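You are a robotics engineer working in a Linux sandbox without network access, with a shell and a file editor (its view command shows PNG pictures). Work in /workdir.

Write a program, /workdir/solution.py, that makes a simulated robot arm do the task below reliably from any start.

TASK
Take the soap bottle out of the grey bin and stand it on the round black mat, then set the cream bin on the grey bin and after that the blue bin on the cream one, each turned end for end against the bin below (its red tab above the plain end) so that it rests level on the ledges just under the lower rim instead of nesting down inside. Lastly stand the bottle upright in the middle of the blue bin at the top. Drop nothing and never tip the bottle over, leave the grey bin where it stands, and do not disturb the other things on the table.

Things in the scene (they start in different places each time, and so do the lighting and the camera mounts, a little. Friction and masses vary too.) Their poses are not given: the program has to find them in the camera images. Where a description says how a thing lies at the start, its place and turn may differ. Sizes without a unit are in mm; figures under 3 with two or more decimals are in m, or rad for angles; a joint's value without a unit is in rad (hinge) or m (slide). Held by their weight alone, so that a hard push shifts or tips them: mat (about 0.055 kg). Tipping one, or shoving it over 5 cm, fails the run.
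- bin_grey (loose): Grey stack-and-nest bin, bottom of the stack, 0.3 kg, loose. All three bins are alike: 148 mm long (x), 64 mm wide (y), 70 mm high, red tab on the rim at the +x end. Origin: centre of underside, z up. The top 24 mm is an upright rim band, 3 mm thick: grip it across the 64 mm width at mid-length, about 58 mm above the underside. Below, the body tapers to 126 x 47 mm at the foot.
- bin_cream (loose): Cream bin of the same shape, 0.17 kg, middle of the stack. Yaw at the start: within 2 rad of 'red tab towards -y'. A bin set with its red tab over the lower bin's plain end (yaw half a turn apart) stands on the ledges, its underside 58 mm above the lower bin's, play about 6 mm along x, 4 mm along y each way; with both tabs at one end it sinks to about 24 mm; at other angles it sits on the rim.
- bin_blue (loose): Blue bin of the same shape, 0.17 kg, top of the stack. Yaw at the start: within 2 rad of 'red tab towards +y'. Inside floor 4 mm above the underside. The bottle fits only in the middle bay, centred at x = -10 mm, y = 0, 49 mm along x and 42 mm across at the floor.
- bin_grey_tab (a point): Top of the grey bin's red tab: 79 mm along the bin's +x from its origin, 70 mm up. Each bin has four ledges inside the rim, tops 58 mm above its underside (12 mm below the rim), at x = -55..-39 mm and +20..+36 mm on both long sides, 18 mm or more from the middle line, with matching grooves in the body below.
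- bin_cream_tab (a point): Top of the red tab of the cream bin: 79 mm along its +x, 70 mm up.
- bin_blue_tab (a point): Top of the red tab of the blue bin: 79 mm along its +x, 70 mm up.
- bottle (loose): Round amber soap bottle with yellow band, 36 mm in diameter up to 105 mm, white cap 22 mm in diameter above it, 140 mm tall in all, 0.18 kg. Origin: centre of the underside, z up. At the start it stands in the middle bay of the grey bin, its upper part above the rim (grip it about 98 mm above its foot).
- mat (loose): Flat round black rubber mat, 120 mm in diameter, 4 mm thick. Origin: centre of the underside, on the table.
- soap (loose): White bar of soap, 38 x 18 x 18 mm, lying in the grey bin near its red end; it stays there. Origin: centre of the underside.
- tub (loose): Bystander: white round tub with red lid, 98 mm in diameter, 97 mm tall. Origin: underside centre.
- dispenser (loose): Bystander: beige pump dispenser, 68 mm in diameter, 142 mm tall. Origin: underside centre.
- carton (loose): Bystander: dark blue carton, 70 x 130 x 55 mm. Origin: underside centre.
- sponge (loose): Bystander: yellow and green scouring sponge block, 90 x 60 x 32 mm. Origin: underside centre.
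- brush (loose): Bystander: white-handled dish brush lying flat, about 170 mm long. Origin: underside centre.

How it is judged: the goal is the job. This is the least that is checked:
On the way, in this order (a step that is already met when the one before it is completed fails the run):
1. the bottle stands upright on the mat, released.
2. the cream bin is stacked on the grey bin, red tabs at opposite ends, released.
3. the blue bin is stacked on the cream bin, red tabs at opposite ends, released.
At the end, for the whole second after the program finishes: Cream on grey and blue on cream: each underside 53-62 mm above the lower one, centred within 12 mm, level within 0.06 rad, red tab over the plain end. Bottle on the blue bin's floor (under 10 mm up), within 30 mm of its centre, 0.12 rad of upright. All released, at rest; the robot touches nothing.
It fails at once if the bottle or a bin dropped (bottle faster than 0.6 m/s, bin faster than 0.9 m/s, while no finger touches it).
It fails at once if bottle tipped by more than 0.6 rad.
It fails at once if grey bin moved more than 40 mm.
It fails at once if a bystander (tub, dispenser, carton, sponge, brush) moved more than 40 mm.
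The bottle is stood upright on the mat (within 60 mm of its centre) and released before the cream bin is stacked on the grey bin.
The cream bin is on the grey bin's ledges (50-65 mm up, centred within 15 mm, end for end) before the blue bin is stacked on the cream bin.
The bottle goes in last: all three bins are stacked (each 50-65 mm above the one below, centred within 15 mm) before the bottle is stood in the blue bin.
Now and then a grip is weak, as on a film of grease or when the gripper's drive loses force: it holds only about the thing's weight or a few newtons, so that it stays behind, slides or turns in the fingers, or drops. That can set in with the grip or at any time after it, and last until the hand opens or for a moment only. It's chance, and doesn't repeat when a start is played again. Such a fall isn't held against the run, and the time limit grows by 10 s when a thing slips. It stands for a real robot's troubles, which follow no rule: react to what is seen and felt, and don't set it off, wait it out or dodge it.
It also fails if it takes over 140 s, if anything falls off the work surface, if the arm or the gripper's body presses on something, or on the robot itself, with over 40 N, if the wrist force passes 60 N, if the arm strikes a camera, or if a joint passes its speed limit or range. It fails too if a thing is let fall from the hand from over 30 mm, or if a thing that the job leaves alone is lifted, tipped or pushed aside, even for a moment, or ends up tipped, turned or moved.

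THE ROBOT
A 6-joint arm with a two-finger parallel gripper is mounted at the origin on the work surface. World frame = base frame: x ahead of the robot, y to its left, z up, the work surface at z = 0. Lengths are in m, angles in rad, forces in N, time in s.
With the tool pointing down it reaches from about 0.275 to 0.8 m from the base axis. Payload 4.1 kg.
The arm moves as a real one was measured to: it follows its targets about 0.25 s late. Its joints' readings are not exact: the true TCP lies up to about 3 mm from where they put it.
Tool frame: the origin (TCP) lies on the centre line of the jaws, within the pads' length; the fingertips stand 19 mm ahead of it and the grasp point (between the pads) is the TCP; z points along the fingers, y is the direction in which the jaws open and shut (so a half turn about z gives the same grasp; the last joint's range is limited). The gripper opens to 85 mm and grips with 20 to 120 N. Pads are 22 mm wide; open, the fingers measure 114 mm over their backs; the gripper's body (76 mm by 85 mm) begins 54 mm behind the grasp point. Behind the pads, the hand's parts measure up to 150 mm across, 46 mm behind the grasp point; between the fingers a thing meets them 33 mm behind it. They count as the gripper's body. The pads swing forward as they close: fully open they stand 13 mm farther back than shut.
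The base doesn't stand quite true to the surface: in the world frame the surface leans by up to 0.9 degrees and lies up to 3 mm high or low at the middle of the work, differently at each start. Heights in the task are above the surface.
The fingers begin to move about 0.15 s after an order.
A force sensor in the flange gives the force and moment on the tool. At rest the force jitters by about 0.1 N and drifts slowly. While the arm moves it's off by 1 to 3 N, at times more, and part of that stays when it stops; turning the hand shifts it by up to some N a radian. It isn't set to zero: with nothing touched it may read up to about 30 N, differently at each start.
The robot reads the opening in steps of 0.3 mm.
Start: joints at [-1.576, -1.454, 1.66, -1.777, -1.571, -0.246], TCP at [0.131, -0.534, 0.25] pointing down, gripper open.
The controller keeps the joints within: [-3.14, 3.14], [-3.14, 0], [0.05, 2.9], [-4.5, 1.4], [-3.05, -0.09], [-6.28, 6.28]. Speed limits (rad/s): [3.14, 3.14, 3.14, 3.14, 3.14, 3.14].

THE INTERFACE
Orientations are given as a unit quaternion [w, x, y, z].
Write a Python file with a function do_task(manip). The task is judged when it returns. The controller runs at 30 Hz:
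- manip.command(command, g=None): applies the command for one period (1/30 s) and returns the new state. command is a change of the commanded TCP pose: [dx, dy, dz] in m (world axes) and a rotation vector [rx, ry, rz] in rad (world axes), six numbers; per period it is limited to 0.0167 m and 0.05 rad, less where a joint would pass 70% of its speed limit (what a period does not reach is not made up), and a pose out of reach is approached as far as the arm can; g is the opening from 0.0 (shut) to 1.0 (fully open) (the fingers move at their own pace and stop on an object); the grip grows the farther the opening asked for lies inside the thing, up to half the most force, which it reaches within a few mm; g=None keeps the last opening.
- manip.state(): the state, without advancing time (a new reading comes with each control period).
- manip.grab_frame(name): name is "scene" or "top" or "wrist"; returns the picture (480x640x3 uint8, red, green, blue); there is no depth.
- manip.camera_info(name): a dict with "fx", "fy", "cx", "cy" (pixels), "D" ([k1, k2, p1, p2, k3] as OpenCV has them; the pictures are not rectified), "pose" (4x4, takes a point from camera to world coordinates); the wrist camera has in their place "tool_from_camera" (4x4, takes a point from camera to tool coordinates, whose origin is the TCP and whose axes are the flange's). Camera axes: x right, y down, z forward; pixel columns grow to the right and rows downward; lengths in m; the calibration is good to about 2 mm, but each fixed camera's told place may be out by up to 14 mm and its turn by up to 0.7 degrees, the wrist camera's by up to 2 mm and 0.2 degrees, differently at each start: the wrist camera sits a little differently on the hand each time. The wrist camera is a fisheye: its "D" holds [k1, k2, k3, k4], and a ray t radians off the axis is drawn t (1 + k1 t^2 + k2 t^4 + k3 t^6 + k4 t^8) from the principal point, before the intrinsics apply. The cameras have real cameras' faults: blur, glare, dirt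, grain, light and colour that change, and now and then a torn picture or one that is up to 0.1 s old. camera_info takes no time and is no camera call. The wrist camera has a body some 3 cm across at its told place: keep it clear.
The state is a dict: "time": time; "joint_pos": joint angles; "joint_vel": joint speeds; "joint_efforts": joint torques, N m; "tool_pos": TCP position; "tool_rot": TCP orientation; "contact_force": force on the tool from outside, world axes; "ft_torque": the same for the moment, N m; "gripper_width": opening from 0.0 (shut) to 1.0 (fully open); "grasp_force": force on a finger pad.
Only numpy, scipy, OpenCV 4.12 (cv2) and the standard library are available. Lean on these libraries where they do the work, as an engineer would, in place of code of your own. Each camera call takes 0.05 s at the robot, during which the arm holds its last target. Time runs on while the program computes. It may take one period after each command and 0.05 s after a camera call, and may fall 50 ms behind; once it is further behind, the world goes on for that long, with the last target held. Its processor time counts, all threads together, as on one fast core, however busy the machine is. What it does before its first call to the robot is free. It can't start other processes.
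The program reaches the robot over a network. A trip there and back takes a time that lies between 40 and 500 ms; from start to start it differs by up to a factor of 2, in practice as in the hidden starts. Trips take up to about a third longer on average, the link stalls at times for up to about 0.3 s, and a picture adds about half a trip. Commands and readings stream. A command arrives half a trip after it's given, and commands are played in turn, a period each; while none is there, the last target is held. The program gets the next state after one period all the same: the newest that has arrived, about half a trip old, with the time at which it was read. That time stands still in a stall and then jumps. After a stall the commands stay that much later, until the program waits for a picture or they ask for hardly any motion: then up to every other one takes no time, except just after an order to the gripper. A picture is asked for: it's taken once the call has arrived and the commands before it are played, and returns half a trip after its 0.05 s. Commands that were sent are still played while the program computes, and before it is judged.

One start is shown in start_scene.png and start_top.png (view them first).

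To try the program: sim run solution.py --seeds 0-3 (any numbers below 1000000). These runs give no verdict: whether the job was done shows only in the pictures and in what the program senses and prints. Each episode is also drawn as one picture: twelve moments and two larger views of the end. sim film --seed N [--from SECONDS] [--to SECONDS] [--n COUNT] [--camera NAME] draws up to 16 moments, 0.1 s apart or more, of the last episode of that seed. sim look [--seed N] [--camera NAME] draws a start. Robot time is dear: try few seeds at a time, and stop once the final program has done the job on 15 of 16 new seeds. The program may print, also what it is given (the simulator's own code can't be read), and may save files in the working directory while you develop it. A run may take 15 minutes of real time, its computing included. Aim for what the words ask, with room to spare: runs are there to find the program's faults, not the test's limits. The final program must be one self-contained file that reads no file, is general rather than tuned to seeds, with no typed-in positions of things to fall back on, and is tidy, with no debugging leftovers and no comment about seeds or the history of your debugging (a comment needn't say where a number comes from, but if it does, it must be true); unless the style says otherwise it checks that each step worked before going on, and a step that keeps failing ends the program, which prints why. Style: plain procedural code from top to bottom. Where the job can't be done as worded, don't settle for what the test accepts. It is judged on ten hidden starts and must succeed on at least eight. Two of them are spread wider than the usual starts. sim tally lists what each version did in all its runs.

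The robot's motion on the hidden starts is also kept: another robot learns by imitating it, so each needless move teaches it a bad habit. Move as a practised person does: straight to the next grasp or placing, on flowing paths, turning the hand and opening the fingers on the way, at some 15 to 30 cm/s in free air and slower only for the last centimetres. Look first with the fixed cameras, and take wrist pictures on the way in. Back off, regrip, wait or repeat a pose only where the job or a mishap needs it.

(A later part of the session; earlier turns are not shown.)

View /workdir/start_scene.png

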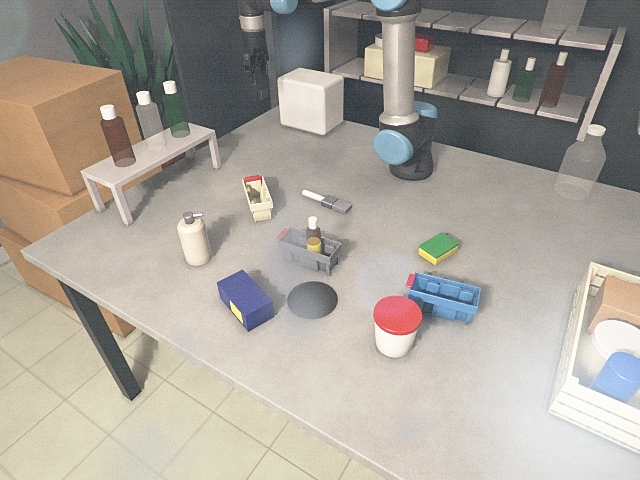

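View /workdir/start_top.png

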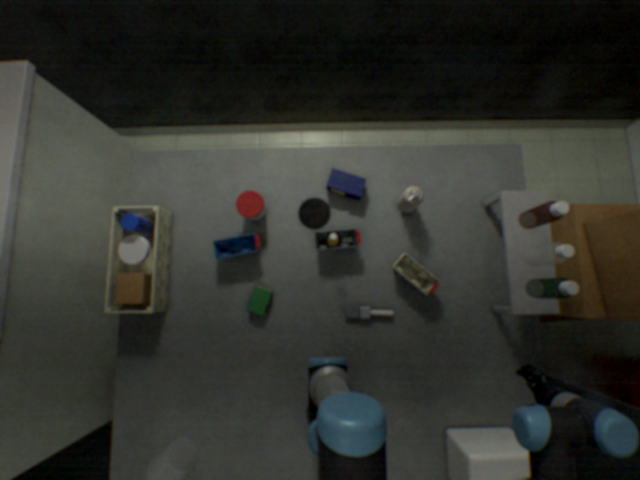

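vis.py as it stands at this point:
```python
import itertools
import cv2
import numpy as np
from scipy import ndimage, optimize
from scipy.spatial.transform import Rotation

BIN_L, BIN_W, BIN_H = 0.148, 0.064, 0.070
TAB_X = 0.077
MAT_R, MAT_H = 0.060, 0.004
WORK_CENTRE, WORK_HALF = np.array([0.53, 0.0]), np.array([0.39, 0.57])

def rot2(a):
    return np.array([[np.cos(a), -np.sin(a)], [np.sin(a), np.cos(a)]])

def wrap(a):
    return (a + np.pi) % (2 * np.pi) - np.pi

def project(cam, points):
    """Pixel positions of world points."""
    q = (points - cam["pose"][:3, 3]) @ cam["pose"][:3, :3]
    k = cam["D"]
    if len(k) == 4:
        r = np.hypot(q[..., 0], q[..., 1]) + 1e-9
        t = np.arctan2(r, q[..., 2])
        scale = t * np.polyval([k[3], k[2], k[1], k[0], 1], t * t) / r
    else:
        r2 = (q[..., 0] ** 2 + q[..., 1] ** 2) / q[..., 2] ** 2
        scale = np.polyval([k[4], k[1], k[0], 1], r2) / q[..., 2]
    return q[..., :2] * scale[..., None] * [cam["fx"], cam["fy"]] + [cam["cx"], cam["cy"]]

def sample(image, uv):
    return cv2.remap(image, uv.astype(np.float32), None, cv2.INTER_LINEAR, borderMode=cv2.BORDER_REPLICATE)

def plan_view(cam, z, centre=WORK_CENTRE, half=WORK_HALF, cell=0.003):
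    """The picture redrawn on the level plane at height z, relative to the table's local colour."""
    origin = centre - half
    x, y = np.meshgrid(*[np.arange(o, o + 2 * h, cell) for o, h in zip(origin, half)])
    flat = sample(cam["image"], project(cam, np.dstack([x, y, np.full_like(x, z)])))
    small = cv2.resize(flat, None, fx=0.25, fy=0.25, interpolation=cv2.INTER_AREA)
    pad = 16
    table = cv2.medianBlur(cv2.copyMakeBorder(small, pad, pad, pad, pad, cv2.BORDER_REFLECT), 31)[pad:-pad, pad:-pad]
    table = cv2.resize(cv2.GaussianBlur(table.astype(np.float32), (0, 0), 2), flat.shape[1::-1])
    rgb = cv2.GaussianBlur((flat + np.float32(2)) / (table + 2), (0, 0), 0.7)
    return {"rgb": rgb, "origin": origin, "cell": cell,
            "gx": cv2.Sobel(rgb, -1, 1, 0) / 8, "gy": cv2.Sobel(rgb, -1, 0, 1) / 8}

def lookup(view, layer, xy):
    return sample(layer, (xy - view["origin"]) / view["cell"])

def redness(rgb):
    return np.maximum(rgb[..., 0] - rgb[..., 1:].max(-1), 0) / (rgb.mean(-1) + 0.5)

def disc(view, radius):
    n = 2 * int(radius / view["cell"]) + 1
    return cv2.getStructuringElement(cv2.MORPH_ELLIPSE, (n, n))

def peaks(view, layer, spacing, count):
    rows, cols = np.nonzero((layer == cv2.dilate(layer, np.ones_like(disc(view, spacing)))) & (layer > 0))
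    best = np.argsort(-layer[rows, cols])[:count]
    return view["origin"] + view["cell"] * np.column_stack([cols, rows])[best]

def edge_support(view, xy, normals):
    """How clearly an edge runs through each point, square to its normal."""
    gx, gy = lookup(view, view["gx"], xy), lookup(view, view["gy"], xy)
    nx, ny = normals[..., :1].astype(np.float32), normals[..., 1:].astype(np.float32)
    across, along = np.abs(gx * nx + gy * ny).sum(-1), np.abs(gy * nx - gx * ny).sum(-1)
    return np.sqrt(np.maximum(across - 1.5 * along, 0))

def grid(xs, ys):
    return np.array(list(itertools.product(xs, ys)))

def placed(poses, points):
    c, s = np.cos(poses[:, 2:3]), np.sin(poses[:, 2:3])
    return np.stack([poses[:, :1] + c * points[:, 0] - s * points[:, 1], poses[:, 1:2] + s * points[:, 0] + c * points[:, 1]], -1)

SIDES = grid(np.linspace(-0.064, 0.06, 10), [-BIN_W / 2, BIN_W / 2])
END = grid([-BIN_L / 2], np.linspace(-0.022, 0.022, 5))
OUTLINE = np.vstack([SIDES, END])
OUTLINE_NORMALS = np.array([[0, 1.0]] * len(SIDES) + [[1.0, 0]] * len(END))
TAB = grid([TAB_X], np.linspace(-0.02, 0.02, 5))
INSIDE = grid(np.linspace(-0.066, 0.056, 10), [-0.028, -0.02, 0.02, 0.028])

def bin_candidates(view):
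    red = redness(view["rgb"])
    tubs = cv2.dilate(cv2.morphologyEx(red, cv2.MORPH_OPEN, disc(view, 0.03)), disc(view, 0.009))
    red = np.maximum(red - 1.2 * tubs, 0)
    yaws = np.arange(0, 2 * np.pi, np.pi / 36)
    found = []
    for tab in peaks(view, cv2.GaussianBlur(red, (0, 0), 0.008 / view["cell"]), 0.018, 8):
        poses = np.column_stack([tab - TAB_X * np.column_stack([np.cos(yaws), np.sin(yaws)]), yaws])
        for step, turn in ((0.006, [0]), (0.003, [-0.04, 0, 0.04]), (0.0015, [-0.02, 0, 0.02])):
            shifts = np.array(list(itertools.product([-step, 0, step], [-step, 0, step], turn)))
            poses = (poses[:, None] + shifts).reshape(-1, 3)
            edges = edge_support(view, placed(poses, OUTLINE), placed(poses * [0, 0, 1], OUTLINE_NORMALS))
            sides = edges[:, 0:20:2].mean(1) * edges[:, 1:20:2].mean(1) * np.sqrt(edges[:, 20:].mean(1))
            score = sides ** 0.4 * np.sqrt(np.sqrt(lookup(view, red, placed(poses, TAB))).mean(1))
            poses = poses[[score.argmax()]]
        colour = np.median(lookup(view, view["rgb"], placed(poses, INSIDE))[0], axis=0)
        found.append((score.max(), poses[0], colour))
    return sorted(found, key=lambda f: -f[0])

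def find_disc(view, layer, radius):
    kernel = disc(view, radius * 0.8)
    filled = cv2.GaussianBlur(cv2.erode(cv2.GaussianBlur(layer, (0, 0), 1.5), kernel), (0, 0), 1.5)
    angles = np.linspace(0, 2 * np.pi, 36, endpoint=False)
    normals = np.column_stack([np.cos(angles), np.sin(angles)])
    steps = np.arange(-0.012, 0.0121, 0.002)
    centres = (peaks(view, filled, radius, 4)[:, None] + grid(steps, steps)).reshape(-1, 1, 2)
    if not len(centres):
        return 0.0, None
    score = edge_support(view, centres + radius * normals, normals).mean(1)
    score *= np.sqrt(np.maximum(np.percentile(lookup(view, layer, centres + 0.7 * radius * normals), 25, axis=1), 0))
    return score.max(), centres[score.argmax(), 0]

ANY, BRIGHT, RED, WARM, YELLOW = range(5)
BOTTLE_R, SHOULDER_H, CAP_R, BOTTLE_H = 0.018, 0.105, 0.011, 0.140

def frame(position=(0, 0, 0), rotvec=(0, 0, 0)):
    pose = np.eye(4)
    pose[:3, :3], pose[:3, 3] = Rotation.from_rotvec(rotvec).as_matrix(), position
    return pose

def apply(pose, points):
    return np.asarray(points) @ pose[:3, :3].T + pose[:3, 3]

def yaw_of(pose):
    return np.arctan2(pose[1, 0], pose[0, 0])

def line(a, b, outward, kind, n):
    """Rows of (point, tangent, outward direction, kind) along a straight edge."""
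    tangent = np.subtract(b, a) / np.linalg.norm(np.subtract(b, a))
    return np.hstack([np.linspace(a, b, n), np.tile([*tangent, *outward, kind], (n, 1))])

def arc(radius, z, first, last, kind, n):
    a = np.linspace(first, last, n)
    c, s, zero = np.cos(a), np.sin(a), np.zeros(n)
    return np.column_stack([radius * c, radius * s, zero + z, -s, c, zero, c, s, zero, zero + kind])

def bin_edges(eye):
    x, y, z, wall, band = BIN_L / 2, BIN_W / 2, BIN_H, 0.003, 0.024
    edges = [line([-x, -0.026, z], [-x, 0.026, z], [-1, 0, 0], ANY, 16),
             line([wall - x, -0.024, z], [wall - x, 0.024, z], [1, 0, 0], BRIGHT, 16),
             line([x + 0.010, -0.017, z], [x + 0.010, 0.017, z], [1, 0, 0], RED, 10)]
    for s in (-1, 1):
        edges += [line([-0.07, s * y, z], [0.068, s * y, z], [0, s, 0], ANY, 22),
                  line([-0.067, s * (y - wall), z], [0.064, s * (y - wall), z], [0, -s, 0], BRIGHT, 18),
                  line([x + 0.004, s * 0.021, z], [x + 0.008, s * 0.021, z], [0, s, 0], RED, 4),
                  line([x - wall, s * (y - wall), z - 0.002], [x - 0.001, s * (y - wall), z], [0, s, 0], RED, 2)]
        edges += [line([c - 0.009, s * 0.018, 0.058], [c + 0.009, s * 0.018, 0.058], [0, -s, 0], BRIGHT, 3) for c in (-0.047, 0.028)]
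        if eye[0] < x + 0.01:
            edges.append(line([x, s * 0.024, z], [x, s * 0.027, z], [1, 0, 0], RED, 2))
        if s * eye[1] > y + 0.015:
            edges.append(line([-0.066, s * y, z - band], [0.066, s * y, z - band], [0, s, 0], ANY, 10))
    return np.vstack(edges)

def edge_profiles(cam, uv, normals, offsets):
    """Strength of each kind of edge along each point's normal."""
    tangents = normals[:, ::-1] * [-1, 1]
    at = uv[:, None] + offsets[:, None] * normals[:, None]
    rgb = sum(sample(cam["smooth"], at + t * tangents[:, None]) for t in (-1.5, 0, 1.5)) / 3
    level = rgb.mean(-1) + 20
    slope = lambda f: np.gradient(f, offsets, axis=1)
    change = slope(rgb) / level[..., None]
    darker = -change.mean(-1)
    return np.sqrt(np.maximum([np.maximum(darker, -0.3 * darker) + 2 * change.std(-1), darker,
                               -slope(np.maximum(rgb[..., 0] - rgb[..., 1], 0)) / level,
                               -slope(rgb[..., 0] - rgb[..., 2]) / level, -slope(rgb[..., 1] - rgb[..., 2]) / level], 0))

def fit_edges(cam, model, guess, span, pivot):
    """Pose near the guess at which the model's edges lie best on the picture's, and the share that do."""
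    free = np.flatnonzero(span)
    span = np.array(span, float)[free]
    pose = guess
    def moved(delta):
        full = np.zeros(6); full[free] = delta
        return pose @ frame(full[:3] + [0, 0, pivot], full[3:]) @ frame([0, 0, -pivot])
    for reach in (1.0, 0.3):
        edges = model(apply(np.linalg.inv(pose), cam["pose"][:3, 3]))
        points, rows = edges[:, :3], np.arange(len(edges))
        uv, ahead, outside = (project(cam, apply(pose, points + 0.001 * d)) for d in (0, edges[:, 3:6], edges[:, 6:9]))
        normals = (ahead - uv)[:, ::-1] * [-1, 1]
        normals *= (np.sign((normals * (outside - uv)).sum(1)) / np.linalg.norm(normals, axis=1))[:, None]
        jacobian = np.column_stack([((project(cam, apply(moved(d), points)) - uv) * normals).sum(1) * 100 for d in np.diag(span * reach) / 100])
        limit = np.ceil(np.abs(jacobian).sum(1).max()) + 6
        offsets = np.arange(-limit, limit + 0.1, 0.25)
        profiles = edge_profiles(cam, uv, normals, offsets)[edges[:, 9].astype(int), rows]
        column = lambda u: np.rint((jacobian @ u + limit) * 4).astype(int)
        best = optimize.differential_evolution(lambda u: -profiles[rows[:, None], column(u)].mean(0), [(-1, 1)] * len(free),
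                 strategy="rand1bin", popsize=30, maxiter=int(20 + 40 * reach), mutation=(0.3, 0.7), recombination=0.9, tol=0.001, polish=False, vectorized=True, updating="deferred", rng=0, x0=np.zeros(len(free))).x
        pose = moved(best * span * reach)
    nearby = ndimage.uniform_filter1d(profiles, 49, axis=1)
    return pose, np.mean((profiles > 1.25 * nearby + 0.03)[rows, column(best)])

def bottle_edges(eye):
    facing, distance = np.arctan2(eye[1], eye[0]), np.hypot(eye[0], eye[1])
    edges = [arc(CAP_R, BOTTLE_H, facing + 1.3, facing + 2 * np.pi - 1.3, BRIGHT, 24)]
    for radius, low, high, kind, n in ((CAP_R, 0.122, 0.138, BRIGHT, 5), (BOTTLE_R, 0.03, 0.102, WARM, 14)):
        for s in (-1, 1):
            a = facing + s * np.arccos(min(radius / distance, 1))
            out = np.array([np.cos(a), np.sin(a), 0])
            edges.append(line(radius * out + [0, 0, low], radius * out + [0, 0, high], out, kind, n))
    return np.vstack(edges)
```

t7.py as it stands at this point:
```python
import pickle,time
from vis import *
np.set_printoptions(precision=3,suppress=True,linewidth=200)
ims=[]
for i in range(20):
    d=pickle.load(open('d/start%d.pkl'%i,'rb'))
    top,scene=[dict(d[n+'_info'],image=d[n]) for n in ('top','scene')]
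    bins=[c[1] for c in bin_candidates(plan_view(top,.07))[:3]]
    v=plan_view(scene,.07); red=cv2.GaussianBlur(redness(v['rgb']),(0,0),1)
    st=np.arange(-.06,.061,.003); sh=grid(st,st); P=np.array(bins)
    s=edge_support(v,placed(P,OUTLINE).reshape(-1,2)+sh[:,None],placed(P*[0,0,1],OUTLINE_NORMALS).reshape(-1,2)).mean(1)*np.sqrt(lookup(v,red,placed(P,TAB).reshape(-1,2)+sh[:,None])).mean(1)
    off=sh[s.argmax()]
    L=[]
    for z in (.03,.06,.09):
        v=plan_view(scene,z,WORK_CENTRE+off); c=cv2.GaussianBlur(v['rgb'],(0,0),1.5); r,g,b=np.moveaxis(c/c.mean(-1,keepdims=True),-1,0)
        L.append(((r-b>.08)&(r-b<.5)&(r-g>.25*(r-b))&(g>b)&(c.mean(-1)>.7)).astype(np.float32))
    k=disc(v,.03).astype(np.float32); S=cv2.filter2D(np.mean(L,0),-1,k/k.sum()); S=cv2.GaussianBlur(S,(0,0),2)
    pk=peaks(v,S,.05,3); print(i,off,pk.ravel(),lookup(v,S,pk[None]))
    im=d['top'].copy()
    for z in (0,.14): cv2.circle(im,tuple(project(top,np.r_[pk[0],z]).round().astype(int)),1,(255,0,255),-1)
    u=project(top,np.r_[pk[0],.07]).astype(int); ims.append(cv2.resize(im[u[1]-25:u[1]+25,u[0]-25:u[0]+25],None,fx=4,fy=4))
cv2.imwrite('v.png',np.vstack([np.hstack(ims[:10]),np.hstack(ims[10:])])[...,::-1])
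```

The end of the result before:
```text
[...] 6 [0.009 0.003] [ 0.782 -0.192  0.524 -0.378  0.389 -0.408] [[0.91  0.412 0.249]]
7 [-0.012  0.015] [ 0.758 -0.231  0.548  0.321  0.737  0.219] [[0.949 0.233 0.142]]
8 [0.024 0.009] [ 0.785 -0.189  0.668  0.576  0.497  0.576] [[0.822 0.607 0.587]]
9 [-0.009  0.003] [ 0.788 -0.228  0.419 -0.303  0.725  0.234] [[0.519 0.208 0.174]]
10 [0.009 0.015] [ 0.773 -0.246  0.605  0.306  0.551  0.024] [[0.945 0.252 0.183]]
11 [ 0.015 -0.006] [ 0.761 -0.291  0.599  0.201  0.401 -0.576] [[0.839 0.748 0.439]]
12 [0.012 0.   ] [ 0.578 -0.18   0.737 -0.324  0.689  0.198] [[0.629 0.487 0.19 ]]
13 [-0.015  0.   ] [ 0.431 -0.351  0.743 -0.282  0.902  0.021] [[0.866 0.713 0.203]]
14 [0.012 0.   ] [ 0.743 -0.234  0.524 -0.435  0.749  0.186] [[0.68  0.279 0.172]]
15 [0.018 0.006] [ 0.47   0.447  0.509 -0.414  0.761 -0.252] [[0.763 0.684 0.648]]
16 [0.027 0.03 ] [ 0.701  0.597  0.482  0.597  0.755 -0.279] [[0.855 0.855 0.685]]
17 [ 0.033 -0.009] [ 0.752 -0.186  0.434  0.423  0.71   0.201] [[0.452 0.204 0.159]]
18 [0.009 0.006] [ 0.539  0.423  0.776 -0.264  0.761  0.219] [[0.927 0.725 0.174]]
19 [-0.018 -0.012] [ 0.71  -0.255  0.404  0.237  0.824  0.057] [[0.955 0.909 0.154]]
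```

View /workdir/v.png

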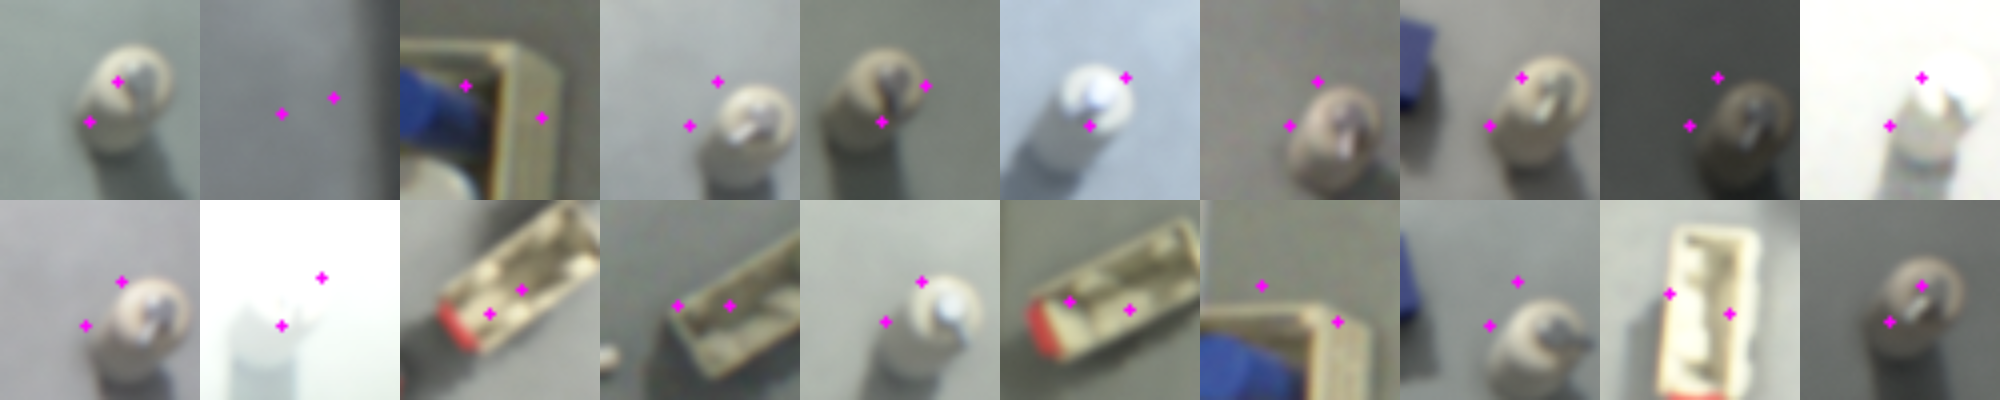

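```bash
cd /workdir; cat > p1.py <<'E'
"""Stack three bins end for end and move the soap bottle from the lowest to the top one.

The fixed cameras give the layout. Every grasp and placing is then measured by fitting the
thing's edges to a wrist picture. Poses of things are 4x4 matrices; a pose of the hand is
[x, y, z, yaw, pitch], the fingers pointing straight down at pitch 0. Units: m, rad, s, N.
"""
import itertools

import cv2
import numpy as np
from scipy import ndimage, optimize
from scipy.spatial.transform import Rotation

# The things.
BINS = ("grey", "cream", "blue")
BIN_L, BIN_W, BIN_H, LEDGE_H, FLOOR_H = 0.148, 0.064, 0.070, 0.058, 0.004
TAB_X, TAB_END, BAY_X = 0.077, 0.084, -0.010
BOTTLE_R, BOTTLE_H, CAP_R, CAP_LOW = 0.018, 0.140, 0.011, 0.118
BAND_R, BAND_LOW, BAND_HIGH = 0.0185, 0.028, 0.070
MAT_R, MAT_H = 0.060, 0.004
TUB_R, TUB_H = 0.049, 0.097
DISPENSER_R, DISPENSER_H = 0.034, 0.142
ROUND = {"bottle": (BOTTLE_R, BOTTLE_H), "mat": (MAT_R, MAT_H),
         "tub": (TUB_R, TUB_H), "dispenser": (DISPENSER_R, DISPENSER_H)}
CLUTTER_H = 0.055  # carton, sponge and brush are no higher than this
WORK_CENTRE, WORK_HALF = np.array([0.53, 0.0]), np.array([0.39, 0.58])  # area searched

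# The robot.
RATE = 30
SPEED, TURN_SPEED, RAMP = 0.28, 1.4, 0.5
PALM_ROW = 335  # the gripper hides the wrist picture below this row
MARGIN = 0.02   # room kept around things in passing
TRIES = 4

# Kinds of edge, by what falls off towards the outside.
ANY, BRIGHT, RED, WARM, YELLOW, DARK = range(6)


class Failure(Exception):
    """The job cannot go on."""


# ---------------------------------------------------------------- geometry

def wrap(angle):
    return (angle + np.pi) % (2 * np.pi) - np.pi


def grid(*axes):
    return np.array(list(itertools.product(*axes)), float)


def frame(position=(0, 0, 0), rotvec=(0, 0, 0)):
    pose = np.eye(4)
    pose[:3, :3], pose[:3, 3] = Rotation.from_rotvec(rotvec).as_matrix(), position
    return pose


def upright(position, yaw=0.0):
    return frame(position, [0, 0, yaw])


def apply(pose, points):
    return np.asarray(points) @ pose[:3, :3].T + pose[:3, 3]


def yaw_of(pose):
    return np.arctan2(pose[1, 0], pose[0, 0])


def tilt_of(pose):
    return np.arccos(np.clip(pose[2, 2], -1, 1))


def placed(poses, points):
    """Plane points as seen from each of several [x, y, yaw] poses."""
    c, s = np.cos(poses[:, 2:3]), np.sin(poses[:, 2:3])
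    return np.stack([poses[:, 0:1] + c * points[:, 0] - s * points[:, 1],
                     poses[:, 1:2] + s * points[:, 0] + c * points[:, 1]], -1)


def hand_frame(hand):
    """Frame at the grasp point: x towards the wrist camera, y along the jaws, z up the hand."""
    return upright(hand[:3], hand[3]) @ frame(rotvec=[0, hand[4], 0])


def sensed_frame(state):
    turn = Rotation.from_quat(np.roll(state["tool_rot"], -1)).as_rotvec()
    return frame(state["tool_pos"], turn) @ frame(rotvec=[np.pi, 0, 0])


def project(cam, points):
    """Pixel positions of world points."""
    q = (points - cam["pose"][:3, 3]) @ cam["pose"][:3, :3]
    k = cam["D"]
    r = np.hypot(q[..., 0], q[..., 1]) + 1e-9
    if "tool_from_camera" in cam:
        t = np.arctan2(r, q[..., 2])
        scale = t * np.polyval([k[3], k[2], k[1], k[0], 1], t * t) / r
    else:
        scale = np.polyval([k[4], k[1], k[0], 1], (r / q[..., 2]) ** 2) / q[..., 2]
    return q[..., :2] * scale[..., None] * [cam["fx"], cam["fy"]] + [cam["cx"], cam["cy"]]


def sample(image, uv):
    return cv2.remap(image, uv.astype(np.float32), None, cv2.INTER_LINEAR,
                     borderMode=cv2.BORDER_REPLICATE)


# ---------------------------------------------------------------- finding things roughly

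def plan_view(cam, z, centre=WORK_CENTRE, half=WORK_HALF, cell=0.003):
    """The picture redrawn on the level plane at height z, divided by the table's local colour."""
    origin = centre - half
    x, y = np.meshgrid(*[np.arange(a, b, cell) for a, b in zip(origin, centre + half)])
    flat = sample(cam["image"], project(cam, np.dstack([x, y, np.full_like(x, z)])))
    small = cv2.resize(flat, None, fx=0.25, fy=0.25, interpolation=cv2.INTER_AREA)
    small = cv2.copyMakeBorder(small, 16, 16, 16, 16, cv2.BORDER_REFLECT)
    table = cv2.medianBlur(small, 31)[16:-16, 16:-16].astype(np.float32)
    table = cv2.resize(cv2.GaussianBlur(table, (0, 0), 2), flat.shape[1::-1])
    rgb = cv2.GaussianBlur((flat + np.float32(2)) / (table + 2), (0, 0), 0.7)
    return {"rgb": rgb, "origin": origin, "cell": cell,
            "gx": cv2.Sobel(rgb, -1, 1, 0) / 8, "gy": cv2.Sobel(rgb, -1, 0, 1) / 8}


def lookup(view, layer, xy):
    return sample(layer, (xy - view["origin"]) / view["cell"])


def redness(rgb):
    return np.maximum(rgb[..., 0] - rgb[..., 1:].max(-1), 0) / (rgb.mean(-1) + 0.5)


def disc(view, radius):
    n = 2 * int(radius / view["cell"]) + 1
    return cv2.getStructuringElement(cv2.MORPH_ELLIPSE, (n, n))


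def peaks(view, layer, blur, count):
    """Places of the highest local maxima of a blurred layer."""
    layer = cv2.GaussianBlur(layer, (0, 0), blur / view["cell"])
    highest = cv2.dilate(layer, np.ones_like(disc(view, 2.5 * blur)))
    rows, cols = np.nonzero((layer == highest) & (layer > 0))
    best = np.argsort(-layer[rows, cols])[:count]
    return view["origin"] + view["cell"] * np.column_stack([cols, rows])[best]


def edge_support(view, xy, normals):
    """How clearly an edge runs through each point, square to its normal."""
    gx, gy = lookup(view, view["gx"], xy), lookup(view, view["gy"], xy)
    nx, ny = normals[..., :1].astype(np.float32), normals[..., 1:].astype(np.float32)
    across, along = np.abs(gx * nx + gy * ny).sum(-1), np.abs(gy * nx - gx * ny).sum(-1)
    return np.sqrt(np.maximum(across - 1.5 * along, 0))


def bin_support(view, red, poses):
    """How well a rim with a red tab shows at each [x, y, yaw] pose."""
    along, across = np.linspace(-0.064, 0.06, 10), np.linspace(-0.02, 0.02, 5)
    score = np.sqrt(np.sqrt(lookup(view, red, placed(poses, grid([TAB_X], across)))).mean(1))
    for points, normal, weight in ((grid(along, [-BIN_W / 2]), grid([0], [1]), 0.4),
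                                   (grid(along, [BIN_W / 2]), grid([0], [1]), 0.4),
                                   (grid([-BIN_L / 2], across), grid([1], [0]), 0.2)):
        normals = placed(poses * [0, 0, 1], normal)
        score *= edge_support(view, placed(poses, points), normals).mean(1) ** weight
    return score


def bin_candidates(view):
    """(score, [x, y, yaw], colour) of a bin tried at each small red patch, best first."""
    red = redness(view["rgb"])
    lids = cv2.dilate(cv2.morphologyEx(red, cv2.MORPH_OPEN, disc(view, 0.03)), disc(view, 0.009))
    red = np.maximum(red - 1.2 * lids, 0)
    yaws = np.arange(0, 2 * np.pi, np.pi / 36)
    walls = grid(np.linspace(-0.066, 0.056, 10), [-0.028, -0.02, 0.02, 0.028])
    found = []
    for x, y in peaks(view, red, 0.008, 8):
        poses = np.column_stack([x - TAB_X * np.cos(yaws), y - TAB_X * np.sin(yaws), yaws])
        for d, turns in ((0.006, [0]), (0.003, [-0.04, 0, 0.04]), (0.0015, [-0.02, 0, 0.02])):
            poses = (poses[:, None] + grid([-d, 0, d], [-d, 0, d], turns)).reshape(-1, 3)
            score = bin_support(view, red, poses)
            poses = poses[[score.argmax()]]
        colour = np.median(lookup(view, view["rgb"], placed(poses, walls))[0], axis=0)
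        found.append((score.max(), poses[0], colour))
    return sorted(found, key=lambda f: -f[0])


def find_disc(view, layer, radius):
    """Centre of the round patch of this radius that shows best in the layer, or None."""
    filled = cv2.erode(cv2.GaussianBlur(layer, (0, 0), 1.5), disc(view, 0.8 * radius))
    angles = np.linspace(0, 2 * np.pi, 36, endpoint=False)
    normals = np.column_stack([np.cos(angles), np.sin(angles)])
    steps = np.linspace(-0.012, 0.012, 13)
    centres = (peaks(view, filled, 0.006, 6)[:, None] + grid(steps, steps)).reshape(-1, 1, 2)
    if not len(centres):
        return None
    inside = np.percentile(lookup(view, layer, centres + 0.7 * radius * normals), 25, axis=1)
    score = edge_support(view, centres + radius * normals, normals).mean(1)
    score *= np.sqrt(np.maximum(inside, 0))
    return centres[score.argmax(), 0] if score.max() > 0.06 else None


def find_layout(cam):
    """Poses of the bins, the mat and the tub in a fixed camera's picture, as far as they show."""
    layout, bins = {}, []
    for found in bin_candidates(plan_view(cam, BIN_H)):
        if found[0] > 0.12 and all(np.linalg.norm(found[1][:2] - b[1][:2]) > BIN_W for b in bins):
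            bins.append(found)
    if len(bins) >= 3:
        blue, *others = sorted(bins[:3], key=lambda f: f[2][0] - f[2][2])
        for name, (_, (x, y, yaw), _) in zip(BINS, sorted(others, key=lambda f: f[2].sum()) + [blue]):
            layout[name] = upright([x, y, 0], yaw)
    low, high = plan_view(cam, MAT_H), plan_view(cam, TUB_H)
    for name, centre in (("mat", find_disc(low, 1 - low["rgb"].max(-1), MAT_R)),
                         ("tub", find_disc(high, redness(high["rgb"]), TUB_R))):
        if centre is not None:
            layout[name] = upright([*centre, 0])
    return layout


# ---------------------------------------------------------------- measuring things closely

def line(a, b, outward, kind, n):
    """Rows of (point, tangent, outward direction, kind) along a straight edge."""
    tangent = np.subtract(b, a) / np.linalg.norm(np.subtract(b, a))
    return np.hstack([np.linspace(a, b, n), np.tile([*tangent, *outward, kind], (n, 1))])


def arc(radius, z, middle, half, kind, n, outward=1):
    """The same along part of a circle about the z axis."""
    angles = np.linspace(middle - half, middle + half, n)
    c, s, zero = np.cos(angles), np.sin(angles), np.zeros(n)
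    return np.column_stack([radius * c, radius * s, zero + z, -s, c, zero,
                            outward * c, outward * s, zero, zero + kind])


def flanks(eye, radius, low, high, kind, n):
    """The same along the two outlines of a cylinder seen from the eye."""
    half = np.arccos(radius / max(np.hypot(eye[0], eye[1]), radius))
    sides = arc(1, 0, np.arctan2(eye[1], eye[0]), half, kind, 2)[:, :3]
    return np.vstack([line(radius * out + [0, 0, low], radius * out + [0, 0, high], out, kind, n)
                      for out in sides])


def edges_of(name, eye):
    """The edges of a thing that show from an eye given in the thing's own frame."""
    near = np.arctan2(eye[1], eye[0])
    far = near + np.pi
    if name == "mat":
        return np.vstack([arc(MAT_R, 0, near, 1.0, DARK, 20),
                          arc(MAT_R, MAT_H, near + 1.8, 0.7, DARK, 16),
                          arc(MAT_R, MAT_H, near - 1.8, 0.7, DARK, 16)])
    if name == "dispenser":
        return np.vstack([flanks(eye, DISPENSER_R, 0.01, 0.1, WARM, 12),
                          arc(DISPENSER_R, 0, near, 1.2, WARM, 14)])
    if name == "bottle":
        return np.vstack([arc(BAND_R, BAND_HIGH, far, 1.4, YELLOW, 14),
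                          arc(BAND_R + 0.001, BAND_HIGH, near, 1.2, BRIGHT, 12),
                          arc(BAND_R, BAND_LOW, near, 1.2, YELLOW, 14),
                          flanks(eye, BAND_R, BAND_LOW, BAND_HIGH, YELLOW, 6),
                          arc(CAP_R, CAP_LOW, near, 1.2, WARM, 10, outward=-1),
                          arc(CAP_R, BOTTLE_H, far, 1.6, BRIGHT, 14),
                          flanks(eye, CAP_R, CAP_LOW + 0.003, BOTTLE_H, BRIGHT, 5)])
    x, y, z, wall, band = BIN_L / 2, BIN_W / 2, BIN_H, 0.003, 0.024
    edges = [line([-x, -0.026, z], [-x, 0.026, z], [-1, 0, 0], ANY, 16),
             line([wall - x, -0.024, z], [wall - x, 0.024, z], [1, 0, 0], BRIGHT, 16),
             line([TAB_END, -0.017, z], [TAB_END, 0.017, z], [1, 0, 0], RED, 10)]
    for s in (-1, 1):
        outer, inner, side = s * y, s * (y - wall), np.array([0, s, 0])
        edges += [line([-0.07, outer, z], [0.068, outer, z], side, ANY, 22),
                  line([-0.067, inner, z], [0.064, inner, z], -side, BRIGHT, 18),
                  line([x + 0.004, s * 0.021, z], [x + 0.008, s * 0.021, z], side, RED, 4),
                  line([x - wall, inner, z - 0.002], [x - 0.001, inner, z], side, RED, 2)]
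        edges += [line([mid - 0.009, s * 0.018, LEDGE_H], [mid + 0.009, s * 0.018, LEDGE_H],
                       -side, BRIGHT, 3) for mid in (-0.047, 0.028)]
        if eye[0] < TAB_END:
            edges.append(line([x, s * 0.024, z], [x, s * 0.027, z], [1, 0, 0], RED, 2))
        if s * eye[1] > y + 0.015:
            edges.append(line([-0.066, outer, z - band], [0.066, outer, z - band], side, ANY, 10))
    return np.vstack(edges)


def edge_profiles(cam, uv, normals, offsets):
    """Strength of each kind of edge along each image point's normal."""
    tangents = normals[:, ::-1] * [-1, 1]
    at = uv[:, None] + offsets[:, None] * normals[:, None]
    rgb = sum(sample(cam["smooth"], at + t * tangents[:, None]) for t in (-1.5, 0, 1.5)) / 3
    level = rgb.mean(-1) + 20
    spacing = float(offsets[1] - offsets[0])
    fall = -np.gradient(rgb, spacing, axis=1)
    darker = fall.mean(-1)
    strengths = [np.maximum(darker, -0.3 * darker) + 2 * fall.std(-1), darker,
                 -np.gradient(np.maximum(rgb[..., 0] - rgb[..., 1], 0), spacing, axis=1),
                 fall[..., 0] - fall[..., 2], fall[..., 1] - fall[..., 2], -darker]
    return np.sqrt(np.maximum(strengths, 0) / level)


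def fit(cam, name, guess, span):
    """The pose at which a thing's edges lie best on the picture's, and the share of them that do.

    The search spans +-[x, y, z, roll, pitch, yaw] in the frame of the guess.
    """
    pose, pivot = guess, frame([0, 0, BIN_H])
    for reach in (1.0, 0.3):
        axes = reach * np.diag(span)[np.flatnonzero(span)]
        edges = edges_of(name, apply(np.linalg.inv(pose), cam["pose"][:3, 3]))
        if "hand" in cam:
            edges = edges[project(cam, apply(pose, edges[:, :3]))[:, 1] < PALM_ROW]
        if len(edges) < 30:
            return pose, 0.0
        pose, points, rows = pose @ pivot, edges[:, :3] - pivot[:3, 3], np.arange(len(edges))
        uv, ahead, outside = (project(cam, apply(pose, points + 0.001 * d))
                              for d in (0, edges[:, 3:6], edges[:, 6:9]))
        normals = (ahead - uv)[:, ::-1] * [-1, 1]
        normals /= np.copysign(np.hypot(*normals.T), (normals * (outside - uv)).sum(1))[:, None]
        nudged = [project(cam, apply(pose @ frame(d[:3], d[3:]), points)) for d in axes / 100]
        jacobian = 100 * ((nudged - uv) * normals).sum(-1).T
        limit = np.ceil(np.abs(jacobian).sum(1).max()) + 6
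        profiles = edge_profiles(cam, uv, normals, np.arange(-limit, limit + 0.1, 0.25))
        profiles = profiles[edges[:, 9].astype(int), rows]

        def columns(u):
            return np.rint(4 * (jacobian @ u + limit)).astype(int)

        best = optimize.differential_evolution(
            lambda u: -profiles[rows[:, None], columns(u)].mean(0), [(-1, 1)] * len(axes),
            strategy="rand1bin", popsize=30, maxiter=int(20 + 40 * reach), tol=0.002,
            mutation=(0.3, 0.7), recombination=0.9, seed=0, x0=np.zeros(len(axes)),
            polish=False, vectorized=True, updating="deferred").x
        pose = pose @ frame(*np.split(best @ axes, 2)) @ np.linalg.inv(pivot)
    clear = profiles > 1.25 * ndimage.uniform_filter1d(profiles, 49, axis=1) + 0.03
    return pose, clear[rows, columns(best)].mean()


def best_fit(cam, name, guesses, span):
    return max((fit(cam, name, guess, span) for guess in guesses),
               key=lambda f: f[1], default=(None, 0.0))


def find_dispenser(scene, cream):
    """Pose of the beige cylinder in the scene picture that is not the cream bin, or None."""
    view = plan_view(scene, 0.05)
    rgb = cv2.GaussianBlur(view["rgb"], (0, 0), 1.5)
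    r, g, b = np.moveaxis(rgb / rgb.mean(-1, keepdims=True), -1, 0)
    beige = (r - b > 0.06) & (r - b < 0.5) & (r - g > 0.2 * (r - b)) & (g > b) & (rgb.mean(-1) > 0.7)
    guesses = [upright([*p, 0]) for p in peaks(view, beige.astype(np.float32), 0.025, 4)
               if np.linalg.norm(p - cream[:2, 3]) > BIN_L / 2]
    pose, share = best_fit(scene, "dispenser", guesses, [0.04, 0.04, 0, 0, 0, 0])
    return pose if share > 0.6 else None
E
cat > t7.py <<'E'
import pickle,time
from p1 import *
np.set_printoptions(precision=3,suppress=True,linewidth=200)
ims=[]
for i in range(20):
    d=pickle.load(open('d/start%d.pkl'%i,'rb')); t=time.process_time()
    top,scene=[dict(d[n+'_info'],image=d[n],smooth=cv2.GaussianBlur(d[n].astype(np.float32),(0,0),.6)) for n in ('top','scene')]
    A,B=find_layout(top),find_layout(scene)
    df=np.array([B[n][:2,3]-A[n][:2,3] for n in A]); off=np.median(df,0)
    P=find_dispenser(scene,frame([*off,0])@A['cream']); p=P[:2,3]-off
    print(i,off,np.linalg.norm(df-off,axis=1),p,fit(scene,'dispenser',P,[.002,.002,0,0,0,0])[1].round(2),round(time.process_time()-t,2))
    im=d['top'].copy()
    for z in (0,.14): cv2.circle(im,tuple(project(top,np.r_[p,z]).round().astype(int)),1,(255,0,255),-1)
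    u=project(top,np.r_[p,.07]).astype(int); ims.append(cv2.resize(im[u[1]-25:u[1]+25,u[0]-25:u[0]+25],None,fx=4,fy=4))
cv2.imwrite('v.png',np.vstack([np.hstack(ims[:10]),np.hstack(ims[10:])])[...,::-1])
E
python3 t7.py
```

View /workdir/v.png

```text
0 [-0.026 -0.006] [0.002 0.009 0.01  0.001 0.004] [ 0.719 -0.242] 0.82 0.31
1 [ 0.03  -0.011] [0.    0.011 0.006 0.002 0.002] [ 0.684 -0.221] 1.0 0.29
2 [-0.009  0.013] [0.027 0.035 0.006 0.    0.003] [ 0.76  -0.303] 0.87 0.28
3 [0.012 0.014] [0.004 0.002 0.006 0.006 0.004] [ 0.717 -0.235] 0.92 0.27
4 [-0.005 -0.005] [0.006 0.012 0.018 0.003 0.01 ] [ 0.7   -0.314] 0.71 0.27
5 [ 0.001 -0.006] [0.005 0.017 0.009 0.556 0.001] [ 0.766 -0.256] 0.82 0.31
6 [0.013 0.004] [0.006 0.001 0.004 0.002 0.004] [ 0.748 -0.225] 1.0 0.29
7 [-0.011  0.01 ] [0.001 0.005 0.008 0.003 0.004] [ 0.75  -0.266] 0.82 0.28
8 [0.015 0.008] [0.002 0.009 0.006 0.001 0.005] [ 0.752 -0.231] 1.0 0.28
9 [-0.011  0.005] [0.062 0.016 0.006 0.003 0.   ] [ 0.78  -0.261] 0.84 0.32
10 [0.008 0.013] [0.004 0.005 0.002 0.    0.003] [ 0.748 -0.283] 0.92 0.26
11 [ 0.014 -0.006] [0.002 0.002 0.01  0.003 0.006] [ 0.746 -0.278] 0.79 0.31
12 [0.012 0.   ] [0.    0.001 0.003 0.004 0.   ] [ 0.733 -0.308] 1.0 0.32
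13 [-0.015 -0.004] [0.006 0.004 0.004 0.    0.003] [ 0.751 -0.272] 1.0 0.3
14 [0.011 0.   ] [0.003 0.005 0.012 0.004 0.004] [ 0.712 -0.264] 0.66 0.31
Traceback (most recent call last):
  File "/workdir/t7.py", line 10, in <module>
    P=find_dispenser(scene,frame([*off,0])@A['cream']); p=P[:2,3]-off
                                                          ~^^^^^^
TypeError: 'NoneType' object is not subscriptable
```

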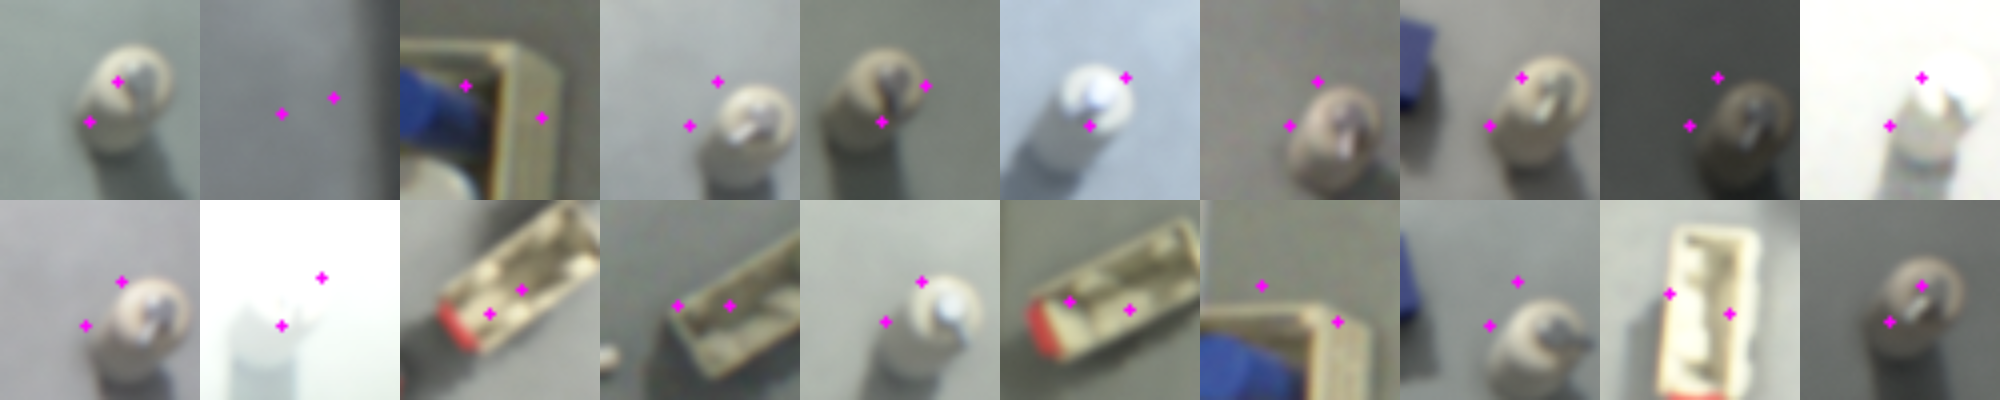

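```bash
cd /workdir; python3 - <<'E'
s=open('t7.py').read()
s=s.replace("ims=[]","""ims=[]
import p1
_f=p1.fit
def f(*a):
    r=_f(*a); print('   ',a[2][:2,3],r[0][:2,3],round(r[1],2),end=''); return r
p1.fit=f""").replace("; p=P[:2,3]-off","\n    if P is None: print(i,'NONE'); P=np.eye(4); P[0,3]=.5\n    p=P[:2,3]-off").replace("print(i,off,np.linalg.norm(df-off,axis=1),p,","print(' =>',i,")
open('t7.py','w').write(s)
s=open('p1.py').read()
s=s.replace("0.01, 0.1, WARM, 12)","0.01, 0.09, ANY, 12)").replace("near, 1.2, WARM, 14)","near, 1.2, ANY, 14)").replace("[0.04, 0.04, 0, 0, 0, 0]","[0.05, 0.05, 0, 0, 0, 0]")
open('p1.py','w').write(s)
E
python3 t7.py
```

View /workdir/v.png

```text
    [ 0.695 -0.241] [ 0.691 -0.245] 0.87    [0.389 0.254] [0.335 0.246] 0.26    [0.662 0.578] [0.636 0.62 ] 0.34 => 0 0.84 0.35
    [ 0.518 -0.361] [ 0.548 -0.371] 0.18    [ 0.674 -0.28 ] [ 0.715 -0.231] 0.95    [ 0.368 -0.355] [ 0.329 -0.348] 0.21 => 1 0.92 0.32
    [ 0.752 -0.289] [ 0.751 -0.29 ] 0.76    [0.407 0.224] [0.343 0.203] 0.32    [0.641 0.578] [0.598 0.608] 0.58 => 2 0.76 0.29
    [ 0.737 -0.217] [ 0.727 -0.221] 0.76    [0.686 0.578] [0.671 0.616] 0.45    [0.803 0.287] [0.787 0.253] 0.45 => 3 0.76 0.28
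    [ 0.671 -0.352] [ 0.695 -0.318] 0.74    [0.662 0.578] [0.642 0.616] 0.42    [0.461 0.578] [0.412 0.57 ] 0.21 => 4 0.71 0.29
    [0.554 0.578] [0.598 0.596] 0.58    [ 0.743 -0.301] [ 0.766 -0.263] 0.87    [ 0.563 -0.352] [ 0.511 -0.375] 0.61    [0.371 0.578] [0.349 0.599] 0.42 => 5 0.92 0.34
    [ 0.767 -0.214] [ 0.76  -0.222] 0.97    [0.374 0.578] [0.388 0.554] 0.13    [0.443 0.188] [0.385 0.166] 0.34 => 6 1.0 0.3
    [ 0.725 -0.277] [ 0.738 -0.255] 0.84    [ 0.353 -0.016] [ 0.36  -0.034] 0.5    [0.377 0.176] [0.366 0.181] 0.16 => 7 0.84 0.29
    [ 0.773 -0.214] [ 0.765 -0.223] 0.87    [0.68  0.578] [0.688 0.61 ] 0.37    [ 0.374 -0.58 ] [ 0.407 -0.566] 0.66 => 8 0.87 0.29
    [ 0.764 -0.262] [ 0.768 -0.254] 0.84    [ 0.425 -0.301] [ 0.376 -0.344] 0.53    [0.497 0.578] [0.52  0.623] 0.29    [0.425 0.248] [0.43  0.242] 0.21 => 9 0.82 0.35
    [ 0.743 -0.289] [ 0.755 -0.27 ] 0.82    [0.545 0.017] [0.507 0.006] 0.29    [ 0.515 -0.4  ] [ 0.461 -0.462] 0.29 => 10 0.82 0.29
    [ 0.743 -0.319] [ 0.759 -0.284] 0.84    [0.533 0.578] [0.5   0.605] 0.18    [0.53  0.578] [0.5   0.606] 0.18 => 11 0.84 0.31
    [ 0.707 -0.358] [ 0.747 -0.304] 0.97    [0.524 0.578] [0.506 0.626] 0.21    [0.521 0.578] [0.506 0.626] 0.24 => 12 0.92 0.31
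    [ 0.707 -0.322] [ 0.736 -0.275] 0.84    [0.656 0.578] [0.625 0.598] 0.39    [0.872 0.008] [0.823 0.026] 0.53 => 13 0.82 0.31
    [ 0.488 -0.451] [ 0.45  -0.418] 0.21    [ 0.74  -0.241] [ 0.723 -0.264] 0.84    [0.629 0.578] [0.58  0.611] 0.61    [0.494 0.578] [0.54  0.565] 0.13 => 14 0.84 0.37
    [ 0.506 -0.445] [ 0.491 -0.446] 0.32    [ 0.737 -0.283] [ 0.767 -0.233] 0.87    [0.686 0.578] [0.665 0.614] 0.32 => 15 0.92 0.33
    [ 0.725 -0.316] [ 0.755 -0.268] 0.89    [0.698 0.578] [0.646 0.615] 0.37    [0.656 0.26 ] [0.675 0.268] 0.39 => 16 0.87 0.31
    [ 0.761 -0.184] [ 0.738 -0.227] 0.89    [0.44  0.422] [0.389 0.407] 0.13    [0.431 0.578] [0.384 0.575] 0.32    [0.398 0.197] [0.334 0.174] 0.24 => 17 0.92 0.35
    [ 0.746 -0.301] [ 0.771 -0.257] 0.87    [0.713 0.578] [0.677 0.609] 0.29    [0.479 0.251] [0.468 0.255] 0.29 => 18 0.84 0.32
    [ 0.68  -0.292] [ 0.688 -0.281] 0.79    [0.482 0.578] [0.534 0.617] 0.45    [0.497 0.578] [0.521 0.621] 0.42 => 19 0.79 0.32
```

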